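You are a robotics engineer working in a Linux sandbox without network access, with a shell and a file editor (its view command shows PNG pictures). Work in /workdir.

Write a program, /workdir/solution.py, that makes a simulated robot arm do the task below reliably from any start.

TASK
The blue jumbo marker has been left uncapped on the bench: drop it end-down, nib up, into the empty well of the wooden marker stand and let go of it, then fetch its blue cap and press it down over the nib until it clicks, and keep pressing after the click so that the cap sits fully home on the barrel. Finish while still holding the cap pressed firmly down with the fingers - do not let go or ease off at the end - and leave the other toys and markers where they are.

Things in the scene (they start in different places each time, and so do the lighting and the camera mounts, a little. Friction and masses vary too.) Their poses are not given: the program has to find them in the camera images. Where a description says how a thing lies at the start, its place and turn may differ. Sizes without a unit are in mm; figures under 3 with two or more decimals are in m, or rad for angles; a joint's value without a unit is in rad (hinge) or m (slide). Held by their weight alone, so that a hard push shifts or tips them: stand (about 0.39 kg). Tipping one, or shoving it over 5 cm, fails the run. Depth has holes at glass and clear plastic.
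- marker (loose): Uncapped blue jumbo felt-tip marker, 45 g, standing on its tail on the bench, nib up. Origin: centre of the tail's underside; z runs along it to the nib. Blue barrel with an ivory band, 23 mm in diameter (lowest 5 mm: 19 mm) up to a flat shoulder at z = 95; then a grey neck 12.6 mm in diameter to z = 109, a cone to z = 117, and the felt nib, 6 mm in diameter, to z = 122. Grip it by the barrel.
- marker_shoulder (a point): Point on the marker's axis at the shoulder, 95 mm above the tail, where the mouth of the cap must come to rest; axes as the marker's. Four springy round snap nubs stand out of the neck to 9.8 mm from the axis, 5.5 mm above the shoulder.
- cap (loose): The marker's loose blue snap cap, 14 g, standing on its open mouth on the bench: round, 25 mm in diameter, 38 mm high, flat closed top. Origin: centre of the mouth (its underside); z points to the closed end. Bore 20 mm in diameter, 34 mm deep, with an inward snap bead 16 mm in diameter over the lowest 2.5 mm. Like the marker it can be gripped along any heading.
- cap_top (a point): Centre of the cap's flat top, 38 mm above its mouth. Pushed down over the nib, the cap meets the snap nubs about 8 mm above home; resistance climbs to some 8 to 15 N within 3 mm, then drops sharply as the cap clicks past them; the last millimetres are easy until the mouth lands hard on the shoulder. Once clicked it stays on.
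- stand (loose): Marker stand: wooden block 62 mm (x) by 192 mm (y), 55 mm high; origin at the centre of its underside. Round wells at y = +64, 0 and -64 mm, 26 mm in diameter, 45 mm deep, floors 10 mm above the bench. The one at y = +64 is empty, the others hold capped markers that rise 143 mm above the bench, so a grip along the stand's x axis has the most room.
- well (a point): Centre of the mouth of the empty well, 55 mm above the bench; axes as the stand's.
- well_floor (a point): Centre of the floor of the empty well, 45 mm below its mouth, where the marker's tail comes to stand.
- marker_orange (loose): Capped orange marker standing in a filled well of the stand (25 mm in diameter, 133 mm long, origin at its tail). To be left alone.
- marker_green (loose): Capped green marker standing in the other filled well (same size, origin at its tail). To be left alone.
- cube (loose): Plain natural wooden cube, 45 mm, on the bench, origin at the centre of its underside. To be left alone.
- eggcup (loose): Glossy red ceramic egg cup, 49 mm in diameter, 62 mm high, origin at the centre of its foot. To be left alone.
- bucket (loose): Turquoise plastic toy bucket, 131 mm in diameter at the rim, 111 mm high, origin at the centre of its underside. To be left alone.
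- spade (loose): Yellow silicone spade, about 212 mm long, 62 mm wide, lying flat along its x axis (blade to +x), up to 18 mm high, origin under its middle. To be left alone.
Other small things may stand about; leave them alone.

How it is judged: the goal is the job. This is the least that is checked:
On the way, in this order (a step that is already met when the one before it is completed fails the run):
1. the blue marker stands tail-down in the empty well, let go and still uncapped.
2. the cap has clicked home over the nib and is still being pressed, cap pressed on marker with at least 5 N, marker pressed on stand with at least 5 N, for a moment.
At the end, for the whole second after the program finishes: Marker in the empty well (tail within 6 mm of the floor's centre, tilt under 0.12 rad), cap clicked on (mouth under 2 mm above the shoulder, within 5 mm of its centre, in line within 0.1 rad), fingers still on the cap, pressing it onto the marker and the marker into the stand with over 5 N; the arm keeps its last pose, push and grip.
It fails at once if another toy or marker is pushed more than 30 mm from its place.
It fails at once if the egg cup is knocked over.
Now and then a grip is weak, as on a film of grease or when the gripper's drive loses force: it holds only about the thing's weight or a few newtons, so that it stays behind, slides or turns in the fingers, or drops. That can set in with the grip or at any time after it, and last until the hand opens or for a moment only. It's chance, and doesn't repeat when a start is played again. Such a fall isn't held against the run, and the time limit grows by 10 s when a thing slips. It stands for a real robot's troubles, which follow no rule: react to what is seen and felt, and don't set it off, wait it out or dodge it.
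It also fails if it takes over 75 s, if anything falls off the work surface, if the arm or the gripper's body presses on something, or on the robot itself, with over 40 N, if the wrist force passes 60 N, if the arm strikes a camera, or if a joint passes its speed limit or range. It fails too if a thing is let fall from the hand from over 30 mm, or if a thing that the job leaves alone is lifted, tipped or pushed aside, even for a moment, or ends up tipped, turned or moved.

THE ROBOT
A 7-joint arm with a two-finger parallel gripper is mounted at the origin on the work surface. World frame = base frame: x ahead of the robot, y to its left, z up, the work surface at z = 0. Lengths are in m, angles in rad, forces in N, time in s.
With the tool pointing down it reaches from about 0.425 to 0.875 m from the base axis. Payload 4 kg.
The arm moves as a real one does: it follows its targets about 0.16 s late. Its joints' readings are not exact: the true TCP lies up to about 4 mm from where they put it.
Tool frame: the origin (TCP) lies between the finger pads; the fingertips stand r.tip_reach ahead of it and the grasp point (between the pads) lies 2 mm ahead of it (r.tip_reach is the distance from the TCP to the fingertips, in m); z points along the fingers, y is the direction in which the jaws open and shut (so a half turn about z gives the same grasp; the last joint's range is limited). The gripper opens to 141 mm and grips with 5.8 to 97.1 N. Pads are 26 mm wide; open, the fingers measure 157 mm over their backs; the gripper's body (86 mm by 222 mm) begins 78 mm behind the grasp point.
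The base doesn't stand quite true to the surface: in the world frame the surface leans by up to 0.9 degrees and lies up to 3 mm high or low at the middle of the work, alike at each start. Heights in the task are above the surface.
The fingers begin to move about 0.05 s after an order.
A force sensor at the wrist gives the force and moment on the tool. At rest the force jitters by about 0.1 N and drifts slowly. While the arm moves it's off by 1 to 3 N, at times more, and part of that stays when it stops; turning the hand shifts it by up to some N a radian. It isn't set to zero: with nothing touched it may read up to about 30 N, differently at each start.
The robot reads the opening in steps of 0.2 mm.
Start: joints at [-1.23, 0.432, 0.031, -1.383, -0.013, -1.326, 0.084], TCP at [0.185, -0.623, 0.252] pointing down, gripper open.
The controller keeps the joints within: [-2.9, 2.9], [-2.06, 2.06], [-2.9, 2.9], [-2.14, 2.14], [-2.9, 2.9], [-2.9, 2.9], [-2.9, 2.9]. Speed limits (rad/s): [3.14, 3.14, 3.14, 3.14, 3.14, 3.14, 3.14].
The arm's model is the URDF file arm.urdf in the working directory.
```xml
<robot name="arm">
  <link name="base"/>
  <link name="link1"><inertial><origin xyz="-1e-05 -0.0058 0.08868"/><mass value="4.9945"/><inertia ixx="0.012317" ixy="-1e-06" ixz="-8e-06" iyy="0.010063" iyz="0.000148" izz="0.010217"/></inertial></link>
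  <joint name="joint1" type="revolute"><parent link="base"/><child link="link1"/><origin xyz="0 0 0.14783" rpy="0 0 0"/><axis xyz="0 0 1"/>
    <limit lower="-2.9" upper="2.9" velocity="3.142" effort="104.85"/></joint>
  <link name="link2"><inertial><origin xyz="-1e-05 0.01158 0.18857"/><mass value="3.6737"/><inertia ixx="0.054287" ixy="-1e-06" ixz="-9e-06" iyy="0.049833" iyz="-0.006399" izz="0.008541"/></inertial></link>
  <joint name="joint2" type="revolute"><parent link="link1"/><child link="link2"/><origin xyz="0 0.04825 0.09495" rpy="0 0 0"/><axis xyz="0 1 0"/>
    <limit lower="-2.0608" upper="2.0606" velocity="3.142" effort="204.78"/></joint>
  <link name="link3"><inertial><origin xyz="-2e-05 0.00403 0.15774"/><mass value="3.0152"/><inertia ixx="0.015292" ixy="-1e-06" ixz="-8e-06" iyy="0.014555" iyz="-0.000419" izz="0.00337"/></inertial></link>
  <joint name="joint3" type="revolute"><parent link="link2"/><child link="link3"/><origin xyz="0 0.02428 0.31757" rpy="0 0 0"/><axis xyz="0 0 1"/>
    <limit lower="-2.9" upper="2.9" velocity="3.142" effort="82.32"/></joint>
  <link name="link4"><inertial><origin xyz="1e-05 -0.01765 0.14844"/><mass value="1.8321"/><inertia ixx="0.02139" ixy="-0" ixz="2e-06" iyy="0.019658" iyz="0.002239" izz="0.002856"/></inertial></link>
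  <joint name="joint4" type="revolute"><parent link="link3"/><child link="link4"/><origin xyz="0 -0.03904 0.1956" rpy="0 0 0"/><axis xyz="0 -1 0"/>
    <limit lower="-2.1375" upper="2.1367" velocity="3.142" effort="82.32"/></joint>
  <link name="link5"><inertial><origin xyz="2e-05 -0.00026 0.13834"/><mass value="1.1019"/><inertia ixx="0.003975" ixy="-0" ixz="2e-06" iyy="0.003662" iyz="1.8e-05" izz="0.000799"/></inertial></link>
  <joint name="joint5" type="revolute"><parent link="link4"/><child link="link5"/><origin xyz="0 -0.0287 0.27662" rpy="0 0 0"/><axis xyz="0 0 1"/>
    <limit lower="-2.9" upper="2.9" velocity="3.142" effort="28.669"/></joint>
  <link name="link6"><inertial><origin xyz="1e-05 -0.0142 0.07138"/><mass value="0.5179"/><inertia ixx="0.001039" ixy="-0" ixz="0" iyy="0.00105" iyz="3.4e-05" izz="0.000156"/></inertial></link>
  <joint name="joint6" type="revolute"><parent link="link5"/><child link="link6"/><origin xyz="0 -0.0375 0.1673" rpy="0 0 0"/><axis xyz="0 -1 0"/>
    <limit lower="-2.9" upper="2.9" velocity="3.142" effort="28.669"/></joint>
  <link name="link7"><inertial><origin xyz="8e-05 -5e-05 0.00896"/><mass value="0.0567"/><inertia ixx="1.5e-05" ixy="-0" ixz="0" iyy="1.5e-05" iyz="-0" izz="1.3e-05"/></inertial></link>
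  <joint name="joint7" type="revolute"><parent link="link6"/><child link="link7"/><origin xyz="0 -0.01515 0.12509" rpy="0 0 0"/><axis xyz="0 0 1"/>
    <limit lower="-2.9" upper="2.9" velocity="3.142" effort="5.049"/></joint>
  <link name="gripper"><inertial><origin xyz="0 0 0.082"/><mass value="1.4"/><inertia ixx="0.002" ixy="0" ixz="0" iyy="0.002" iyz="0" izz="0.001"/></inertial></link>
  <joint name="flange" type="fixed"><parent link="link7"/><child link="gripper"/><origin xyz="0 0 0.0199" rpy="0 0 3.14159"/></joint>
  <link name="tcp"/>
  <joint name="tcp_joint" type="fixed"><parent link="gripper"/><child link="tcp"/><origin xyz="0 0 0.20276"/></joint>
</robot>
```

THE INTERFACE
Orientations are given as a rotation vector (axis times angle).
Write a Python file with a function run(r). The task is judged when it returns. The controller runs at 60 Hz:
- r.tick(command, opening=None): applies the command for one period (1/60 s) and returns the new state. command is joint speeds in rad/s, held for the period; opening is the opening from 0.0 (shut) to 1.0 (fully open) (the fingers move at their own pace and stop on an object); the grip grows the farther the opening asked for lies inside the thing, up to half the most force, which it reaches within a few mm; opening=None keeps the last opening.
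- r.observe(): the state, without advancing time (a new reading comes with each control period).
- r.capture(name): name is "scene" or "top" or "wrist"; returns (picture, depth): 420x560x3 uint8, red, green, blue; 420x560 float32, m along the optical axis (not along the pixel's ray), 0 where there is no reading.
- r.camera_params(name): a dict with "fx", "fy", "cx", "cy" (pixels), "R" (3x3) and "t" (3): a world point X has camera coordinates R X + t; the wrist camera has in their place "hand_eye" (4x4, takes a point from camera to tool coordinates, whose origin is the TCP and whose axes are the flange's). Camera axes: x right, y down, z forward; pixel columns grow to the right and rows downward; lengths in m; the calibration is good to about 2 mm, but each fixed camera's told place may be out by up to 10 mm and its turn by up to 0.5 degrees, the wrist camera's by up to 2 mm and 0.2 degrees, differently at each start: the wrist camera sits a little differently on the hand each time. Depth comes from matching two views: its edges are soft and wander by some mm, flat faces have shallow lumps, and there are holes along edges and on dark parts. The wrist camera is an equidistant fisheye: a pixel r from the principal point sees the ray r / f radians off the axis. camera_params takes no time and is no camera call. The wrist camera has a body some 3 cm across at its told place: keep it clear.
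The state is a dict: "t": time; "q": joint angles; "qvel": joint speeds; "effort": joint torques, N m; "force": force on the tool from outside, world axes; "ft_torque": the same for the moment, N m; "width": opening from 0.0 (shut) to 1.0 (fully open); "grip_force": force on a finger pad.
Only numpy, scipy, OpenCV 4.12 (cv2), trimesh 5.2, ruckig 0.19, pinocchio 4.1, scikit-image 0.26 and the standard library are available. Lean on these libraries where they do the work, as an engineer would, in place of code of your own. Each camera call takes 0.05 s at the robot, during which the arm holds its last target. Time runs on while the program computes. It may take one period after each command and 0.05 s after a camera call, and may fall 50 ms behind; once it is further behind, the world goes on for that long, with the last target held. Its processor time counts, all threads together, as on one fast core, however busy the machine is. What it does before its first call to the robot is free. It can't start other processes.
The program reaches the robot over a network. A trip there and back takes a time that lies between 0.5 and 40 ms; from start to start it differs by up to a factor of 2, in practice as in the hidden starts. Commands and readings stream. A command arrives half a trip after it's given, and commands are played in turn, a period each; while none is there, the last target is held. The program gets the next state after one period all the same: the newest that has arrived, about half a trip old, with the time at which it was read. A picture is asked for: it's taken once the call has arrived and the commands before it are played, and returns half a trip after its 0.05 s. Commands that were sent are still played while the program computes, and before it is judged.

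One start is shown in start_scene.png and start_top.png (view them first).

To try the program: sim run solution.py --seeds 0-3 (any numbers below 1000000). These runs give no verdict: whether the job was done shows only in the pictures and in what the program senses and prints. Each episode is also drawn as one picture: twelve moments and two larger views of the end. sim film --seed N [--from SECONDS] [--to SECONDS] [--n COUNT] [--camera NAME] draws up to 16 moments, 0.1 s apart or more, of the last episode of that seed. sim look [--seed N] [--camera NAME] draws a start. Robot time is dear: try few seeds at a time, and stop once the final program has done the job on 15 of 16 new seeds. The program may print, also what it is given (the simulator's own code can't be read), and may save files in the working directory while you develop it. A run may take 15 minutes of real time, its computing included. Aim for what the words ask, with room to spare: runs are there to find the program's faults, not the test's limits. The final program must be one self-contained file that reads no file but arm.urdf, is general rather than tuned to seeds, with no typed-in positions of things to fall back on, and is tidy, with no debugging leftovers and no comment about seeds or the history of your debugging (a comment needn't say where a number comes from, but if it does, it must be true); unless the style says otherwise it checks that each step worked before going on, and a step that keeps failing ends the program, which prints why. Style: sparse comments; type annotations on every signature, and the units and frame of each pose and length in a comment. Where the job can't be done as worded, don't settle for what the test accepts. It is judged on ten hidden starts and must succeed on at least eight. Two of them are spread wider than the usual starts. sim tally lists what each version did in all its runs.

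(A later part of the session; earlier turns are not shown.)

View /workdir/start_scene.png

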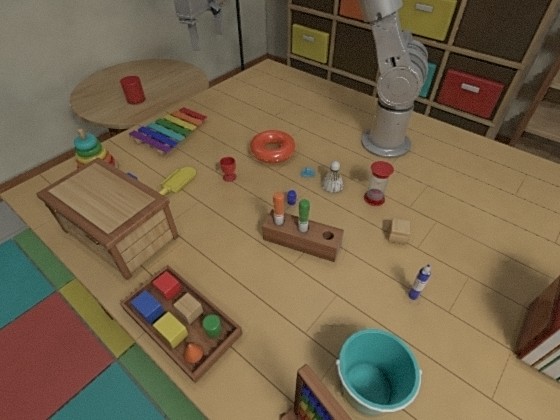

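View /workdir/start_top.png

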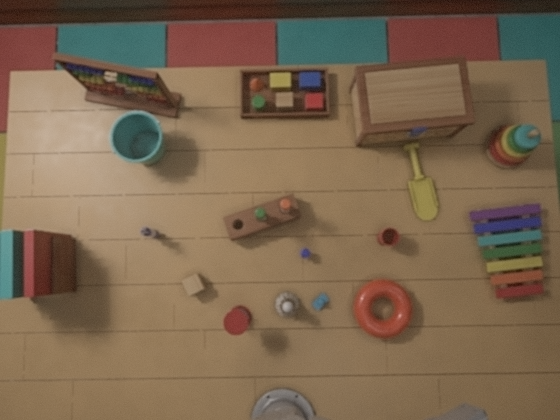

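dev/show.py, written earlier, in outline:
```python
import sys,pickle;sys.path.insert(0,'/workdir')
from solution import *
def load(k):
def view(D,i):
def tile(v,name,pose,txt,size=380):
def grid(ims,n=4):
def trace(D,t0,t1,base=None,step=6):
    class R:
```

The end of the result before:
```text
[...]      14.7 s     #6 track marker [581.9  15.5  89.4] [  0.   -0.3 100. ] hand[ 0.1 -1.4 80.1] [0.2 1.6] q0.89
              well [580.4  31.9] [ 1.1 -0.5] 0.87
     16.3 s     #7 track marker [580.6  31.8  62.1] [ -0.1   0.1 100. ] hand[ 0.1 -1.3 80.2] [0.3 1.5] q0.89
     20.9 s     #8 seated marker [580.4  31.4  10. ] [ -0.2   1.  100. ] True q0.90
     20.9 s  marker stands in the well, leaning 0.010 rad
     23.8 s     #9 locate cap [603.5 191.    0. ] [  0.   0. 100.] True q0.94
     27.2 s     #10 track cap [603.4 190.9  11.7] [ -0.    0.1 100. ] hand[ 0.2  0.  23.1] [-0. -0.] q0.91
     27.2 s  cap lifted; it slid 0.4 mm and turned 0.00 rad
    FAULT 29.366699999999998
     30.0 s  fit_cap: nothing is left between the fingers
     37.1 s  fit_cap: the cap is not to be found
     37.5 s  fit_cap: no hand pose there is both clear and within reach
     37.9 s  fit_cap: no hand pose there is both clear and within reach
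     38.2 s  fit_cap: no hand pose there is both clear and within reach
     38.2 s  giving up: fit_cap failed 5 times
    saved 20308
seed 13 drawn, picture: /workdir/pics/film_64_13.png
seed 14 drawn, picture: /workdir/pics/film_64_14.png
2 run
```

```bash
cd /workdir; cat > dev/t6.py <<'E'
from show import *
ims=[]
for k,ii in ((36191,(16,15,14)),(20308,(11,12,13,17,18,19,20,21,22))):
    D=load(k)
    for i in ii:
        v=view(D,i);im=v.rgb[...,::-1].copy()
        for s in blue_spots(v):cv2.circle(im,tuple(v.project(s).astype(int)),12,(0,255,255),1)
        ims.append(im)
grid(ims,3)
E
python dev/t6.py
```

View /workdir/m.png

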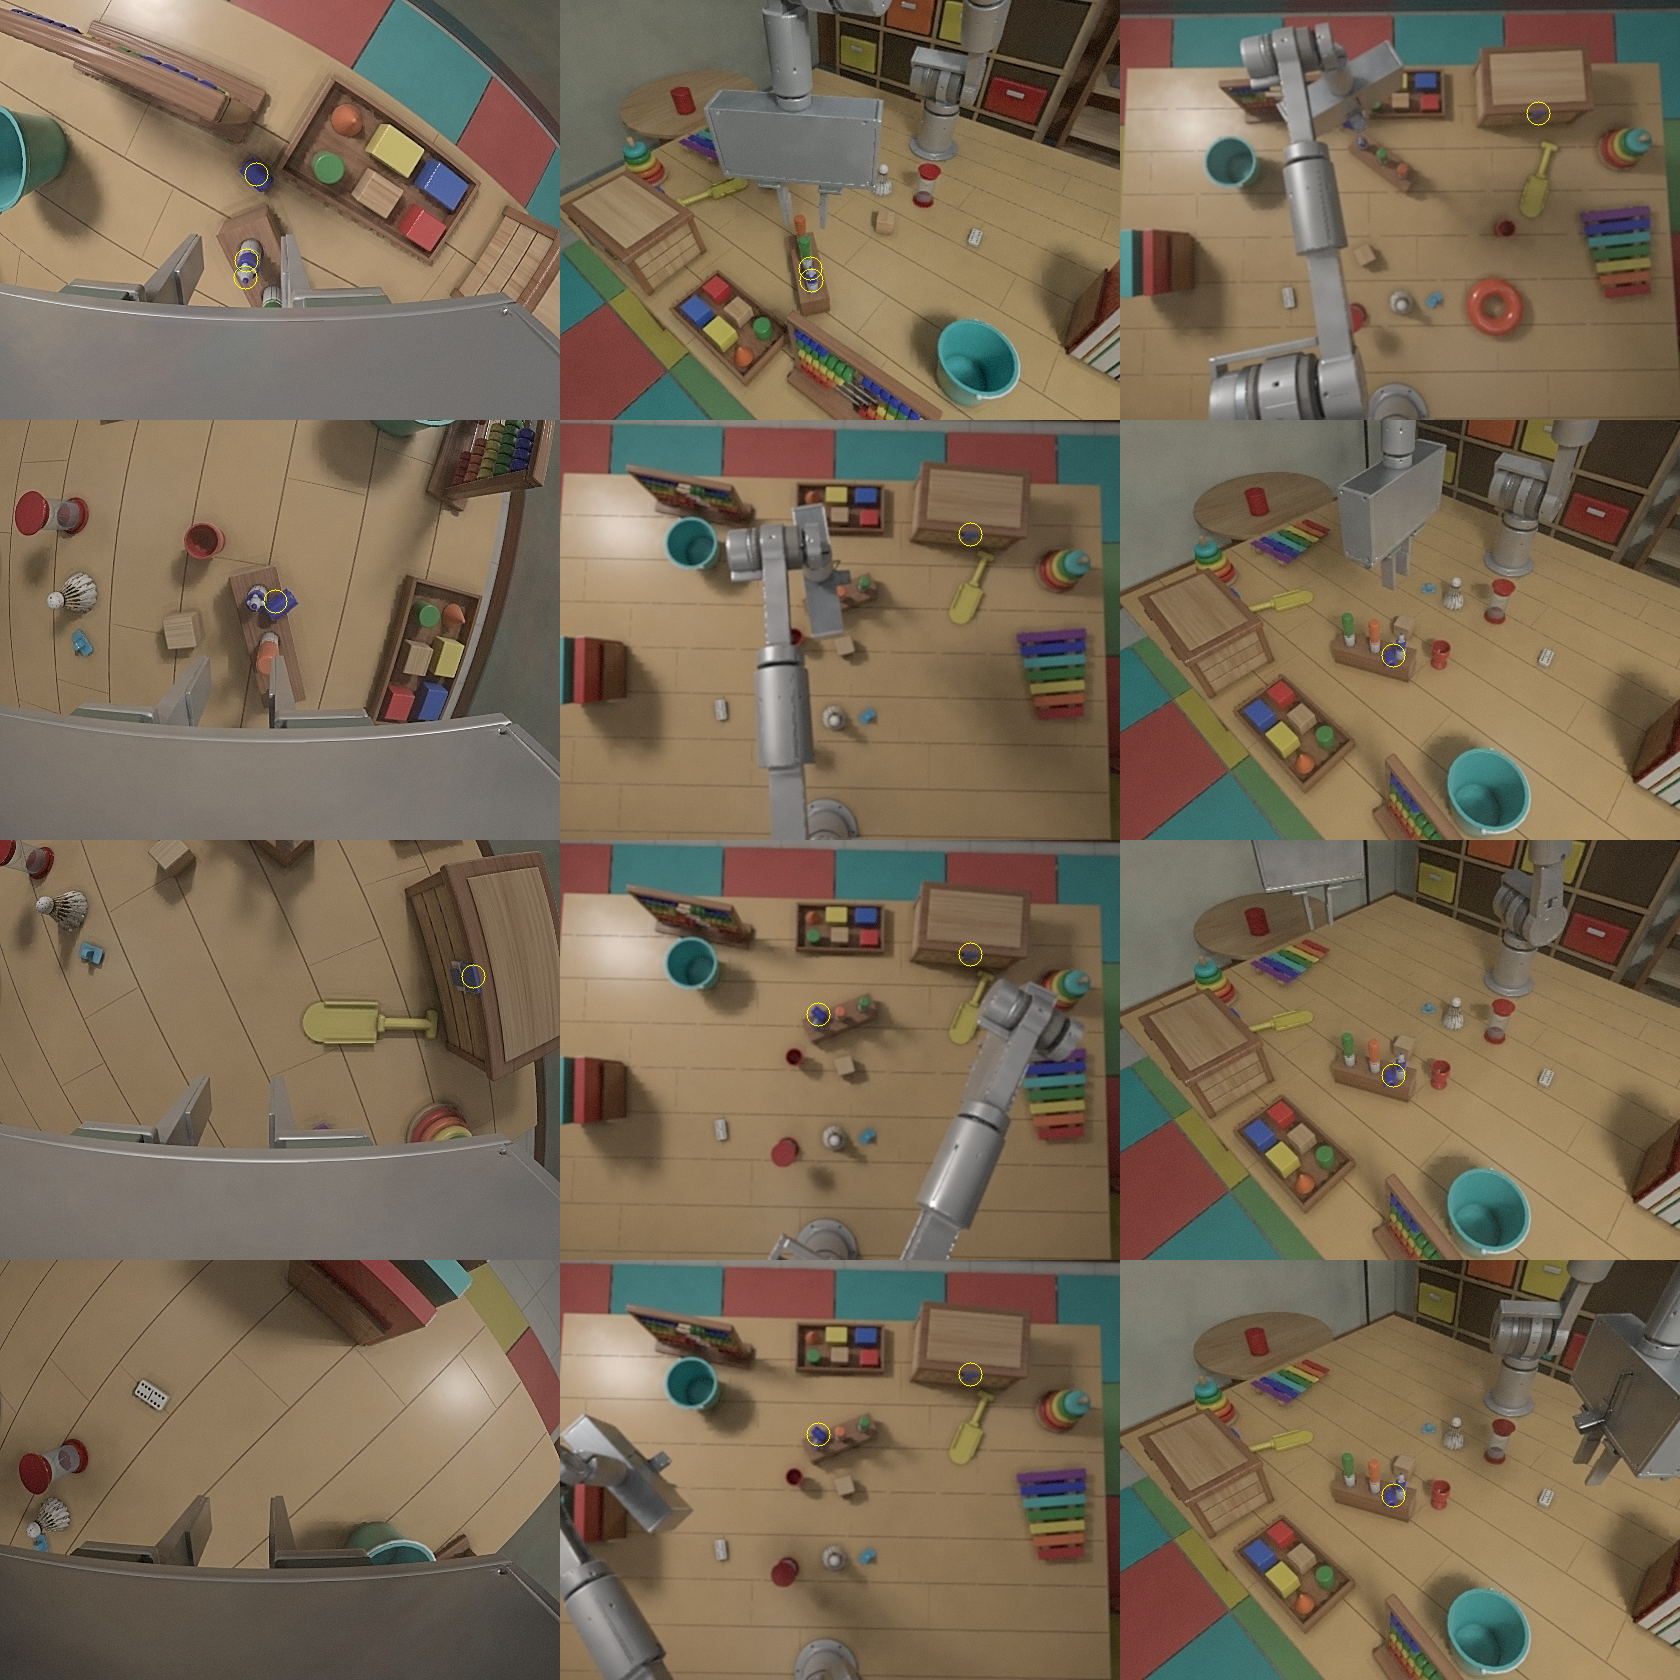

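```bash
cd /workdir; sed -n 1,90p solution.py; awk 'length>120{print FILENAME": "FNR}' solution.py; wc -l solution.py
```

```bash
cd /workdir; sed -n '/^class Job/,$p' solution.py
```

```text
"""Stand the blue marker in the empty well, then press its cap home and hold it there.

Units are m, rad, s and N unless a comment says otherwise. Poses are 4x4 matrices. Poses and points
are in the bench frame unless a comment says otherwise: the base frame, levelled so that the bench
is z = 0. A thing's own frame has its origin at the tail or mouth and z along its axis.
"""
from __future__ import annotations

from typing import Any, Callable, Iterable, NamedTuple

import cv2
import numpy as np
import pinocchio as pin
import ruckig
from scipy import ndimage
from scipy.interpolate import CubicSpline
from scipy.spatial import cKDTree

Array = np.ndarray
Edges = tuple[Array, Array]  # points (bench frame, m); unit image normals towards the higher value

BACKGROUND, BLUE, PALE, UNKNOWN = range(4)
UP = np.array([0.0, 0.0, 1.0])


class Shape(NamedTuple):
    name: str
    radius: float  # m
    length: float  # m
    grip_z: float  # m, own frame: where the TCP goes when the thing stands
    lying_grip_z: float  # m, own frame: the same when it lies
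    least_fit: float  # quality (0 to 1) below which a fit is not believed
    rings: Array  # its look as stacked cylinders, own frame: z from (m), z to (m), radius (m), colour


MARKER = Shape("marker", 0.0115, 0.122, 0.078, 0.076, 0.55, np.array([
    [0.0000, 0.0050, 0.0095, BLUE],
    [0.0050, 0.0360, 0.0115, BLUE],
    [0.0360, 0.0740, 0.0115, PALE],
    [0.0740, 0.0945, 0.0115, BLUE],
    [0.0945, 0.0970, 0.0063, PALE],
    [0.0970, 0.1040, 0.0098, UNKNOWN],
    [0.1040, 0.1110, 0.0063, PALE],
    [0.1110, 0.1172, 0.0036, PALE],
    [0.1172, 0.1180, 0.0029, BLUE],
    [0.1180, 0.1215, 0.0012, BLUE],
]))
CAP = Shape("cap", 0.0125, 0.038, 0.023, 0.024, 0.66, np.array([
    [0.0010, 0.0355, 0.0118, BLUE],
    [0.0355, 0.0380, 0.0100, BLUE],
]))
SEATED_MARKER = MARKER._replace(rings=np.vstack([[0.0, 0.048, 0.0115, UNKNOWN],
                                                 [0.048, 0.074, 0.0115, PALE], MARKER.rings[3:]]))
SHOULDER_Z = 0.095  # m, marker frame

# m, stand frame
STAND_WIDTH, STAND_LENGTH, STAND_HEIGHT = 0.062, 0.192, 0.055
WELL_Y, WELL_FLOOR = 0.064, 0.010
RIM_RADIUS = 0.0136  # m, part way up the chamfer of the mouth
CAP_HOME = WELL_FLOOR + SHOULDER_Z  # m: height of the cap's mouth when it is home

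PERIOD = 1 / 60  # s
FULL_OPENING, APPROACH_OPENING, RELEASE_OPENING, GRIP_OPENING = 0.141, 0.052, 0.040, 0.005  # m
LOWEST_TCP = 0.0215  # m: keeps the corners of slanted fingers off the bench
JOINT_LIMITS = np.array([2.9, 2.06, 2.9, 2.136, 2.9, 2.9, 2.9]) - 0.02  # rad
TOOL_DOWN = np.diag([1.0, -1.0, -1.0])
PRESS_FORCE, FIRM_GRIP = 23.0, 20.0  # N
STAND_OFF = 0.065  # m, back along the fingers from a grasp
HEADINGS = np.linspace(-np.pi, np.pi, 36, endpoint=False)
GOOD_FIT, FAIR_SUPPORT = 0.7, 0.35  # shares of a model that the picture bears out
ATTEMPTS = 5


class StepFailed(Exception):
    """A step did not work; it may be tried again."""


class Grasp(NamedTuple):
    tool: Array  # pose of the TCP
    next_up: Array  # unit vector, bench frame: the direction that is to point up after the carry
    penalty: float


# ---------------------------------------------------------------- geometry

def pose_of(position: Iterable[float], rotation: Array | None = None) -> Array:
    pose = np.eye(4)
    pose[:3, 3] = list(position)
    if rotation is not None:
        pose[:3, :3] = rotation
solution.py: 430
solution.py: 864
solution.py: 896
solution.py: 907
1276 solution.py
```

```text
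class Job:
    def __init__(self, robot: Any) -> None:
        self.robot, self.tip = robot, robot.tip_reach
        self.params = {name: robot.camera_params(name) for name in ("top", "scene", "wrist")}
        self.lenses = {name: Lens(params) for name, params in self.params.items()}
        self.hand_eye = np.array(self.params["wrist"]["hand_eye"])  # pose of the camera, tool frame
        self.arm = Arm(robot)
        self.well = np.eye(4)  # pose of the well's mouth
        self.poses: dict[str, Array] = {}  # where marker and cap last rested
        self.held: Shape | None = None
        self.in_hand = np.eye(4)  # pose of the held thing, tool frame
        self.next_up = -UP  # unit vector, tool frame: what is to point up when it is set down
        self.scenery = np.zeros((0, 3))  # points of everything but marker and cap
        self.other_blue = np.zeros((0, 3))  # centres of blue things that are neither

    def report(self, text: str) -> None:
        print(f"{self.arm.state['t']:5.1f} s  {text}")

    def is_at_well(self, shape: Shape) -> bool:
        pose = self.poses[shape.name]
        return bool(np.linalg.norm(pose[:2, 3] - self.well[:2, 3]) < 0.012 and lean(pose) < 0.3)

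    # ---- looking

    def fixed_view(self, name: str) -> View:
        params = self.params[name]
        view = View(self.lenses[name], self.robot.capture(name), np.linalg.inv(pose_of(params["t"], params["R"])))
        middle = np.median(view.points(np.s_[150:270:4, 220:340:4]), axis=0)
        view.camera = levelling(view.points(), middle, 0.45) @ view.camera
        return view

    def look(self) -> View:
        """A wrist view from rest; it also levels the bench frame around the hand."""
        arm = self.arm
        arm.settle()
        shot = self.robot.capture("wrist")
        arm.wait(PERIOD)
        view = View(self.lenses["wrist"], shot, arm.tool @ self.hand_eye)
        arm.base = levelling(view.points(np.s_[::4, ::4]), arm.tool[:3, 3], 0.25) @ arm.base
        view.tool, view.camera = arm.tool, arm.tool @ self.hand_eye
        view.hand_boxes = sight_boxes(arm.width, self.tip)
        return view

    def calibrate_wrist(self) -> None:
        """Correct the camera's sideways place on the hand by where the fingertips appear."""
        wide = self.look()
        self.arm.set_opening(0.060, 0.14)
        narrow = self.look()
        change = np.abs(narrow.brightness - wide.brightness) + np.abs(narrow.blueness - wide.blueness)
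        offset = finger_offset(narrow, np.minimum(change, 30), self.arm.width, self.tip)
        self.hand_eye[1, 3] -= offset
        self.report(f"wrist camera corrected by {-1000 * offset:+.1f} mm")

    def survey(self) -> None:
        top = self.fixed_view("top")
        self.well = find_well(top)
        points = top.point_image()
        near_hand = np.linalg.norm(points - on_axis(self.arm.tool, -0.1), axis=-1) < 0.17
        robot = ndimage.maximum_filter((top.depth > 0) & ((points[..., 2] > 0.36) | near_hand), 13)
        cloud = top.points(~robot)
        cloud = cloud[(cloud[:, 2] > -0.03) & (np.abs(np.hypot(*cloud[:, :2].T) - 0.68) < 0.48)]
        scenery, others = cloud[cloud[:, 2] > 0.014], np.reshape(blue_spots(top), (-1, 3))
        for shape in (MARKER, CAP):
            self.poses[shape.name] = find_standing(top, shape)
            scenery = scenery[~self.belongs(top, shape, scenery, 0.026)]
            others = others[axis_distance(shape, self.poses[shape.name], others) > 0.035]
        self.scenery, self.other_blue = np.zeros((0, 3)), others
        self.add_scenery(scenery)
        self.register(cloud)

    def register(self, overhead: Array) -> None:
        """Shift the top camera's map so that it agrees with the wrist camera's view of stand and marker."""
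        middle = (self.well[:2, 3] + self.poses[MARKER.name][:2, 3]) / 2
        turn = about_z(np.arctan2(middle[1], middle[0]))
        self.travel(pose_of([*(middle - 0.06 * turn[:2, 0]), 0.25], turn @ TOOL_DOWN))
        view = self.look()
        points = view.points(np.s_[::5, ::5])
        offset = map_offset(overhead, points[(points[:, 2] < 0.16) & (np.abs(points[:, :2] - middle).max(axis=1) < 0.24)])
        self.scenery, self.other_blue = self.scenery + offset, self.other_blue + offset
        self.poses = {name: shifted(pose, offset) for name, pose in self.poses.items()}
        self.well = shifted(self.well, offset)
        well, support = fit_well(view, self.well)
        if support > FAIR_SUPPORT:
            self.well = well
        for shape in (MARKER, CAP):
            start = Sketch(view, shape, self.poses[shape.name]).matched(0.02)
            pose, quality = best_fit(view, shape, [start], lambda guess: fit_resting(view, shape, guess))
            if quality > shape.least_fit:
                self.poses[shape.name] = pose

    def belongs(self, view: View, shape: Shape, points: Array, radius: float) -> Array:
        """Which points lie on a thing or in the smear of depth that trails behind it."""
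        eye = view.camera[:3, 3]
        rays, mine = unit(points - eye), np.zeros(len(points), bool)
        for z in np.linspace(0, shape.length, 7):
            centre = on_axis(self.poses[shape.name], z) - eye
            behind = np.linalg.norm(points - eye, axis=1) > np.linalg.norm(centre) - radius
            mine |= behind & (centre @ centre - (rays @ centre) ** 2 < radius ** 2)
        return mine

    def add_scenery(self, points: Array) -> None:
        points = thinned(points)
        columns = np.vstack([points - drop * UP for drop in np.arange(0, 0.3, 0.04)])
        self.scenery = thinned(np.vstack([self.scenery, columns[columns[:, 2] > 0.008]]), 0.008)

    def locate(self, view: View, shape: Shape) -> bool:
        """Update the pose of a resting thing from a wrist view of the place where it is thought to be."""
        pose, quality = locate_resting(view, shape, self.poses[shape.name])
        barrel = MARKER._replace(length=SHOULDER_Z - 0.01)
        on_barrel = shape is CAP and axis_distance(barrel, self.poses[MARKER.name], on_axis(pose, CAP.length / 2)) < 0.018
        if quality < shape.least_fit or on_barrel:
            return False
        self.poses[shape.name] = pose
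        return True

    def inspect(self, shape: Shape) -> bool:
        """Look down on the place where a thing is thought to be; note it and what is around it."""
        centre = on_axis(self.poses[shape.name], shape.length / 2)
        centre[:2] = unit(centre[:2]) * np.clip(np.hypot(*centre[:2]), 0.45, 0.8)
        turns = [about_z(heading) for heading in HEADINGS]
        grasps = [Grasp(pose_of([*(centre - 0.02 * turn[:, 0])[:2], 0.21], turn @ TOOL_DOWN), UP, 0.0) for turn in turns]
        self.travel(self.choose(grasps).tool)
        return self.locate(self.look(), shape)

    def search(self, shape: Shape) -> None:
        """Find a thing that is not where it was, starting near the place where it was lost."""
        lost_at = self.poses[shape.name][:3, 3]
        other = CAP if shape is MARKER else MARKER
        known = self.other_blue
        for sidestep in (0.0, 0.0, -0.6, 1.2):
            radius, azimuth, *_ = tool_coordinates(self.arm.tool)
            lookout = pose_of([0, 0, 0], about_z(np.clip(azimuth + sidestep, -1.2, 1.2) - azimuth)) @ self.arm.tool
            self.travel(pose_of([*lookout[:2, 3], 0.28], pin.exp3(swing(lookout[:3, 2], -UP)) @ lookout[:3, :3]))
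            views = self.look(), self.fixed_view("top"), self.fixed_view("scene")
            spots = [spot for view in views for spot in blue_spots(view)
                     if axis_distance(other, self.poses[other.name], spot) > 0.03]
            crowding = cKDTree(self.scenery)
            for spot in sorted(spots, key=lambda spot: np.linalg.norm((spot - lost_at)[:2])):
                is_new = crowding.query(spot)[0] > 0.015 or np.linalg.norm((spot - lost_at)[:2]) < 0.13
                if is_new and np.linalg.norm(known - spot, axis=1).min(initial=1.0) > 0.03:
                    self.poses[shape.name] = pose_of(spot - UP * shape.length / 2)
                    if self.inspect(shape):
                        return
                    known = np.vstack([known, spot])
                    break
        self.poses[shape.name] = pose_of(lost_at)
        raise StepFailed(f"the {shape.name} is not to be found")

    def track(self, view: View) -> tuple[float, float]:
        """Update the held thing's pose in the hand; returns its slide (m) and turn (rad), inf if it is not seen."""
        shape, before = self.held, view.tool @ self.in_hand
        grip_z = to_local(before, view.tool[:3, 3])[2]
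        pose, quality = locate_held(view, shape, before)
        if quality < shape.least_fit:
            return np.inf, np.inf
        self.in_hand = np.linalg.inv(view.tool) @ pose
        slide = np.linalg.norm(on_axis(pose, grip_z) - on_axis(before, grip_z))
        return float(slide), float(np.linalg.norm(swing(before[:3, 2], pose[:3, 2])))

    def look_past_held(self) -> View:
        """Track the held thing, and return the view with that thing masked out."""
        view = self.look()
        if self.track(view)[1] > 0.2:
            raise StepFailed(f"the {self.held.name} has turned in the fingers")
        rings = transform(self.in_hand, hull(self.held, 5)).reshape(5, -1, 3)
        slices = np.hstack([rings[:-1], rings[1:]])
        view.hand_boxes = np.vstack([view.hand_boxes, np.stack([slices.min(axis=1), slices.max(axis=1)], axis=1)])
        return view

    def locate_seated(self, view: View) -> bool:
        seat = pose_of([*self.well[:2, 3], WELL_FLOOR])
        tilts = np.vstack([np.zeros(3), 0.02 * circle(6), 0.04 * circle(10), 0.065 * circle(14)])
        pose, quality = best_fit(
            view, SEATED_MARKER, [seat @ pose_of([0, 0, 0], pin.exp3(tilt)) for tilt in tilts],
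            lambda start: fit_shape(view, SEATED_MARKER, start, [0.001, 0.001, 0.0003, 0.03, 0.03, 0], spans=(3, 2)))
        if quality < MARKER.least_fit or lean(pose) > 0.13:
            return False
        self.poses[MARKER.name] = pose
        return True

    # ---- planning

    def obstacles(self, around: Array, radius: float, spare: Shape | None = None) -> Array:
        """Points within radius (m) of around, but for the held thing, spare, and a marker that spare sits on."""
        clouds = [self.scenery]
        for shape in (MARKER, CAP):
            if shape is not spare and shape is not self.held and not (spare is CAP and self.is_at_well(CAP)):
                clouds.append(transform(self.poses[shape.name], hull(shape, 8)))
        points = np.vstack(clouds)
        return points[np.linalg.norm(points[:, :2] - around[:2], axis=1) < radius]

    def can_work_at(self, tool: Array) -> bool:
        return all(map(self.arm.reaches, (tool, backed_off(tool, STAND_OFF), shifted(tool, 0.1 * UP))))

    def choose(self, grasps: list[Grasp], spare: Shape | None = None, width: float = APPROACH_OPENING) -> Grasp:
        """The reachable hand pose with the best mix of room around it and little turning."""
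        obstacles = self.obstacles(grasps[0].tool[:3, 3], 0.3, spare)
        if spare is not None and spare is not self.held and lean(self.poses[spare.name]) > 1.0:
            obstacles = obstacles[obstacles[:, 2] > lowest_point(spare, self.poses[spare.name]) + 0.01]
        now = tool_coordinates(self.arm.goal)
        options = [(grasp.penalty + 0.3 * np.abs(tool_coordinates(grasp.tool) - now)[3:].sum(), grasp)
                   for grasp in grasps]
        best, best_cost = None, np.inf
        for cost, grasp in sorted(options, key=lambda option: option[0]):
            if cost >= best_cost:
                break
            room = hand_clearance(grasp.tool, width, self.tip, obstacles)
            cost += 5 * max(0.0, 1 - room / 0.018) ** 2
            if room > 0.003 and cost < best_cost and self.can_work_at(grasp.tool):
                best, best_cost = grasp, cost
        if best is None:
            raise StepFailed("no hand pose there is both clear and within reach")
        return best

    def is_clear(self, path: list[Array]) -> bool:
        joints = self.arm.target
        for tool in path:
            joints = self.arm.inverse(tool, joints)
            if joints is None:
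                return False
            obstacles = self.obstacles(on_axis(tool, -0.1), 0.22)
            obstacles = obstacles[obstacles[:, 2] > tool[2, 3] - 0.17]
            if hand_clearance(tool, self.arm.width, self.tip, obstacles[obstacles[:, 2] > tool[2, 3] - 0.05]) < 0.025:
                return False
            if self.held is not None:
                for z in np.linspace(0, self.held.length, 3):
                    offset = obstacles - on_axis(tool @ self.in_hand, z)
                    if ((np.hypot(*offset[:, :2].T) < 0.04) & (offset[:, 2] > -0.04)).any():
                        return False
        return True

    def travel(self, goal: Array) -> None:
        """Go to goal over whatever stands in the way."""
        start = self.arm.goal
        floor = 0.07 if self.held is None else 0.04 + np.linalg.norm(self.in_hand[:3, 3])
        for height in np.arange(max(floor, min(start[2, 3], goal[2, 3])), 0.46, 0.02):
            rise, fall = (shifted(pose, UP * max(0.0, height - pose[2, 3])) for pose in (start, goal))
            if self.is_clear(tool_path(rise, fall, 0.03)):
                for pose in (rise, fall, goal):
                    if np.abs(pose - self.arm.goal).max() > 0.001:
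                        self.arm.move_freely(pose, 0.45 if self.held is None else 0.25)
                return
        raise StepFailed("there is no clear way")

    def placement(self, place: Array, penalty: Callable[[Array], float]) -> Array:
        """The best TCP pose that puts the held thing's underside on place, the right way up."""
        upright = pin.exp3(swing(TOOL_DOWN @ self.next_up, UP)) @ TOOL_DOWN
        tools = [self.holding_at(about_z(heading) @ upright, place) for heading in HEADINGS]
        spare = MARKER if place[2] > 0 else None
        return self.choose([Grasp(tool, UP, penalty(tool)) for tool in tools], spare, RELEASE_OPENING).tool

    def holding_at(self, rotation: Array, place: Array) -> Array:
        """TCP pose near rotation with the held thing true to the bench and its underside on place."""
        axis = rotation @ self.in_hand[:3, 2]
        true_axis = np.sign(axis[2]) * UP if abs(axis[2]) > 0.5 else unit(axis * [1, 1, 0])
        tool = pose_of([0, 0, 0], pin.exp3(swing(axis, true_axis)) @ rotation)
        thing = tool @ self.in_hand
        return shifted(tool, place - [*on_axis(thing, self.held.length / 2)[:2], lowest_point(self.held, thing)])

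    def free_placement(self) -> tuple[Array, Array]:
        """A roomy point of the bench near the hand, and the TCP pose that sets the held thing down there."""
        def dead_end(tool: Array) -> float:
            thing = tool @ self.in_hand
            if lean(thing) < 0.3:
                return 0.0
            fits = any(hand_clearance(grasp.tool, APPROACH_OPENING, self.tip, obstacles) > 0.015
                       and self.can_work_at(grasp.tool) for grasp in righting_grasps(self.held, thing))
            return 0.0 if fits else np.inf

        places = np.array([radius * about_z(azimuth)[:, 0] for radius in np.arange(0.5, 0.69, 0.02)
                           for azimuth in np.arange(-0.7, 0.9, 0.04)])
        room = cKDTree(self.obstacles(np.zeros(3), 1.0)[:, :2]).query(places[:, :2])[0]
        merit = np.minimum(room, 0.11) - 0.1 * np.linalg.norm(places[:, :2] - self.arm.tool[:2, 3], axis=1)
        places = places[np.argsort(-merit)][room[np.argsort(-merit)] > self.held.length / 2 + 0.015]
        while len(places):
            obstacles = self.obstacles(places[0], 0.3)
            try:
                return places[0], self.placement(places[0], dead_end)
            except StepFailed:
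                places = places[np.linalg.norm(places - places[0], axis=1) > 0.08]
        raise StepFailed(f"there is no room to set the {self.held.name} down")

    # ---- handling

    def approach(self, shape: Shape) -> Grasp:
        """Bring the open hand in front of a thing until a fresh look agrees with the planned grasp."""
        self.arm.tick(self.arm.target, APPROACH_OPENING)
        grasp = self.choose(grasps_for(shape, self.poses[shape.name]), shape)
        for _ in range(6):
            over_nib = 0.025 if shape is MARKER and lean(self.poses[shape.name]) < 0.3 else 0.0
            self.travel(backed_off(grasp.tool, STAND_OFF + over_nib))
            view = self.look()
            seen = self.locate(view, shape)
            if seen:
                self.note_surroundings(view, shape)
            else:
                self.search(shape)
            planned, grasp = grasp, self.choose(grasps_for(shape, self.poses[shape.name]), shape)
            change = np.abs(grasp.tool - planned.tool)
            if seen and change[:3, 3].max() < 0.006 and change[:3, :3].max() < 0.12:
                return grasp
        raise StepFailed(f"the {shape.name} does not hold still in the picture")

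    def note_surroundings(self, view: View, shape: Shape) -> None:
        rows, columns = np.mgrid[:view.depth.shape[0]:4, :view.depth.shape[1]:4]
        blocked = np.isfinite(view.hand_range(view.rays(view.lens.pixels[::4, ::4].reshape(-1, 2))))
        free = ~ndimage.maximum_filter(blocked.reshape(rows.shape), 9)
        points = view.points((rows[free], columns[free]))
        near = np.linalg.norm(points - self.poses[shape.name][:3, 3], axis=1) < 0.2
        points = points[near & (points[:, 2] > 0.008) & (to_local(view.tool, points)[:, 2] > -0.04)]
        self.add_scenery(points[~(self.belongs(view, MARKER, points, 0.022 if shape is MARKER else 0.035)
                                  | self.belongs(view, CAP, points, 0.022 if shape is CAP else 0.035))])

    def take(self, shape: Shape) -> None:
        """Close the fingers on a thing where it rests."""
        grasp = self.approach(shape)
        if not (self.arm.move(backed_off(grasp.tool, 0.005), 0.08, 8.0) and self.arm.move(grasp.tool, 0.02, 8.0)):
            raise StepFailed(f"the fingers met something on the way to the {shape.name}")
        self.arm.grip(shape)
        tool = self.arm.tool
        self.held, self.in_hand = shape, np.linalg.inv(tool) @ self.poses[shape.name]
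        self.next_up = grasp.next_up @ tool[:3, :3]

    def lift(self) -> None:
        """Raise the held thing a little and see that it has come along."""
        shape, start = self.held, self.arm.goal
        self.arm.move_freely(shifted(start, 0.012 * UP), 0.08)
        slide, turn = self.track(self.look())
        self.report(f"{shape.name} lifted; it slid {1000 * slide:.1f} mm and turned {turn:.2f} rad")
        if slide > 0.005 or turn > 0.2:
            gap = lowest_point(shape, self.arm.tool @ self.in_hand) - lowest_point(shape, self.poses[shape.name])
            self.arm.move(shifted(self.arm.goal, -np.clip(gap, 0, 0.012) * UP), 0.02, 4.0)
            self.release(self.poses[shape.name])
            raise StepFailed(f"the {shape.name} slipped in the fingers")

    def release(self, pose: Array) -> None:
        """Let go of the held thing, which rests at pose, and draw the hand back."""
        self.poses[self.held.name], self.held = pose, None
        self.arm.set_opening(min(self.arm.width + 0.004, RELEASE_OPENING), 0.03)
        self.arm.set_opening(RELEASE_OPENING)
        self.arm.move_freely(backed_off(self.arm.goal, STAND_OFF), 0.2)

    def set_down(self) -> None:
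        place, tool = self.free_placement()
        self.travel(shifted(tool, 0.03 * UP))
        self.track(self.look())
        tool = self.holding_at(self.arm.tool[:3, :3], place)
        if self.arm.move(shifted(tool, 0.004 * UP), 0.04, 5.0):
            self.arm.move(shifted(tool, -0.002 * UP), 0.01, 2.5)
        thing = tool @ self.in_hand
        self.release(pose_of(thing[:3, 3], frame_along(thing[:3, 2])))

    def hover_by_stand(self, seat_z: float, hover_z: float) -> View:
        """Hold the thing's underside at hover_z (m), beside the well so that the camera sees past it."""
        self.next_up = self.in_hand[:3, 2]
        seat = np.array([*self.well[:2, 3], seat_z])
        tool = shifted(self.placement(seat, lambda pose: -pose[:3, 0] @ self.well[:3, 1]), (hover_z - seat_z) * UP)
        front = unit(tool[:3, 0] * [1, 1, 0])
        self.travel(shifted(tool, 0.015 * front + 0.015 * UP))
        self.arm.move_freely(shifted(tool, -(0.017 + 0.03 * max(tool[2, 0], 0.0)) * front))
        return self.look_past_held()

    def lower(self, place: Array, height: float, speed: float, force_limit: float) -> bool:
        """Bring the held thing's underside, upright, to height over place (x, y)."""
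        return self.arm.move(self.holding_at(self.arm.goal[:3, :3], np.array([*place[:2], height])), speed, force_limit)

    def recover(self) -> None:
        """Get to an empty, raised hand after a failed step."""
        if self.held is not None and self.arm.gripping:
            self.arm.move_freely(shifted(self.arm.goal, 0.05 * UP), 0.1)
            self.set_down()
            return
        lost, self.held = self.held, None
        if lost is not None:
            self.poses[lost.name] = pose_of([*self.arm.tool[:2, 3], WELL_FLOOR if lost is MARKER else CAP_HOME])
        self.arm.set_opening(RELEASE_OPENING, 0.14)
        self.arm.move(shifted(self.arm.goal, max(0.0, 0.18 - self.arm.tool[2, 3]) * UP), 0.2, 30.0)
        if lost is not None and not self.is_at_well(lost):
            self.search(lost)

    # ---- steps

    def pick_upright(self, shape: Shape) -> None:
        """Take a thing from above, first standing it up if it has fallen."""
        for _ in range(ATTEMPTS):
            self.take(shape)
            if self.is_at_well(shape):
                return
            self.lift()
            if lean(self.poses[shape.name]) < 0.3:
                return
            self.set_down()
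        raise StepFailed(f"the {shape.name} does not come to stand")

    def seat_marker(self) -> None:
        if not self.is_at_well(MARKER):
            self.pick_upright(MARKER)
            self.insert_marker()
        if not self.locate_seated(self.look()):
            self.search(MARKER)
            raise StepFailed("the marker does not stand in the well")
        self.report(f"marker stands in the well, leaning {lean(self.poses[MARKER.name]):.3f} rad")

    def insert_marker(self) -> None:
        well, support = fit_well(self.hover_by_stand(WELL_FLOOR, STAND_HEIGHT + 0.035), self.well)
        if support < FAIR_SUPPORT:
            raise StepFailed("the well is not to be seen")
        self.well = well
        for nudge in [np.zeros(3), *(0.002 * circle(4))]:
            place = self.well[:3, 3] + nudge
            self.lower(place, STAND_HEIGHT + 0.007, 0.1, 20.0)
            self.look_past_held()
            self.lower(place, STAND_HEIGHT + 0.004, 0.05, 4.0)
            if self.lower(place, STAND_HEIGHT - 0.014, 0.02, 4.0):
                break
            self.report("the marker caught on the rim")
        else:
            raise StepFailed("the marker does not enter the well")
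        if self.lower(place, WELL_FLOOR + 0.006, 0.04, 6.0):
            self.lower(place, WELL_FLOOR, 0.01, 3.0)
        self.release(pose_of([*place[:2], WELL_FLOOR]))

    def thread_cap(self) -> None:
        """Carry the cap over the nib and lower it until it is just above the snap nubs."""
        nib_z = WELL_FLOOR + MARKER.length
        if not self.locate_seated(self.hover_by_stand(CAP_HOME, nib_z + 0.03)):
            raise StepFailed("the nib is not to be seen")
        nib = on_axis(self.poses[MARKER.name], MARKER.length)
        self.lower(nib, nib_z + 0.006, 0.1, 8.0)
        self.arm.settle()
        if not (self.lower(nib, nib_z + 0.003, 0.05, 4.0) and self.lower(nib, CAP_HOME + 0.015, 0.02, 4.0)):
            raise StepFailed("the cap caught on the nib")
        self.lower(self.poses[MARKER.name][:3, 3], CAP_HOME + 0.011, 0.02, 4.0)

    def press(self) -> bool:
        """Push the cap down to PRESS_FORCE and see that it stays so; False if the fingers slide."""
        arm = self.arm
        arm.settle()
        bias, goal, steady = arm.force, arm.goal, 0.0
        line = self.holding_at(goal[:3, :3], np.array([*self.poses[MARKER.name][:2, 3], CAP_HOME]))
        peak, click = 0.0, 0.0
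        for _ in range(round(9 / PERIOD)):
            tool, push = arm.tool, (arm.force - bias)[2]
            gap, peak = (tool @ self.in_hand)[2, 3] - CAP_HOME, max(peak, push)
            if not click and peak > 5 and push < peak / 2:
                click = peak
            if gap < -0.006 or arm.state["grip_force"] < FIRM_GRIP:
                return False
            steady = steady + PERIOD if abs(push - PRESS_FORCE) < (5.0 if steady else 1.5) else 0.0
            if steady > 0.8:
                felt = f"clicked at {click:.1f} N" if click else "no click felt"
                self.report(f"{felt}; pressing with {push:.1f} N, the cap's mouth {1000 * gap:+.1f} mm from home")
                return gap < (0.005 if click else 0.003)
            if not steady:
                # The arm gives sideways under load, so it is steered back onto the line of the well.
                velocity = 2.5 * (line - tool)[:3, 3]
                velocity[2] = np.clip(0.0006 * (push - PRESS_FORCE), -0.007, 0.007)
                spin = 2.0 * pin.log3(line[:3, :3] @ tool[:3, :3].T)
                goal = pose_of(goal[:3, 3] + PERIOD * velocity, pin.exp3(PERIOD * spin) @ goal[:3, :3])
            joints = arm.inverse(goal, arm.target)
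            arm.tick(arm.target if joints is None else joints)
        return False

    def fit_cap(self) -> None:
        self.pick_upright(CAP)
        if not self.is_at_well(CAP):
            self.thread_cap()
        if not self.press():
            self.arm.unload()
            self.release(pose_of([*self.well[:2, 3], CAP_HOME + 0.005]))
            raise StepFailed("the press did not hold the cap home")

    def attempt(self, step: Callable[[], None]) -> bool:
        for count in range(ATTEMPTS):
            try:
                if count:
                    self.recover()
                step()
                return True
            except StepFailed as failure:
                self.report(f"{step.__name__}: {failure}")
        self.report(f"giving up: {step.__name__} failed {ATTEMPTS} times")
        return False


def run(r: Any) -> None:
    cv2.setNumThreads(1)
    job = Job(r)
    if all(job.attempt(step) for step in (job.calibrate_wrist, job.survey, job.seat_marker, job.fit_cap)):
        job.report("done: the cap is home and held down")
```

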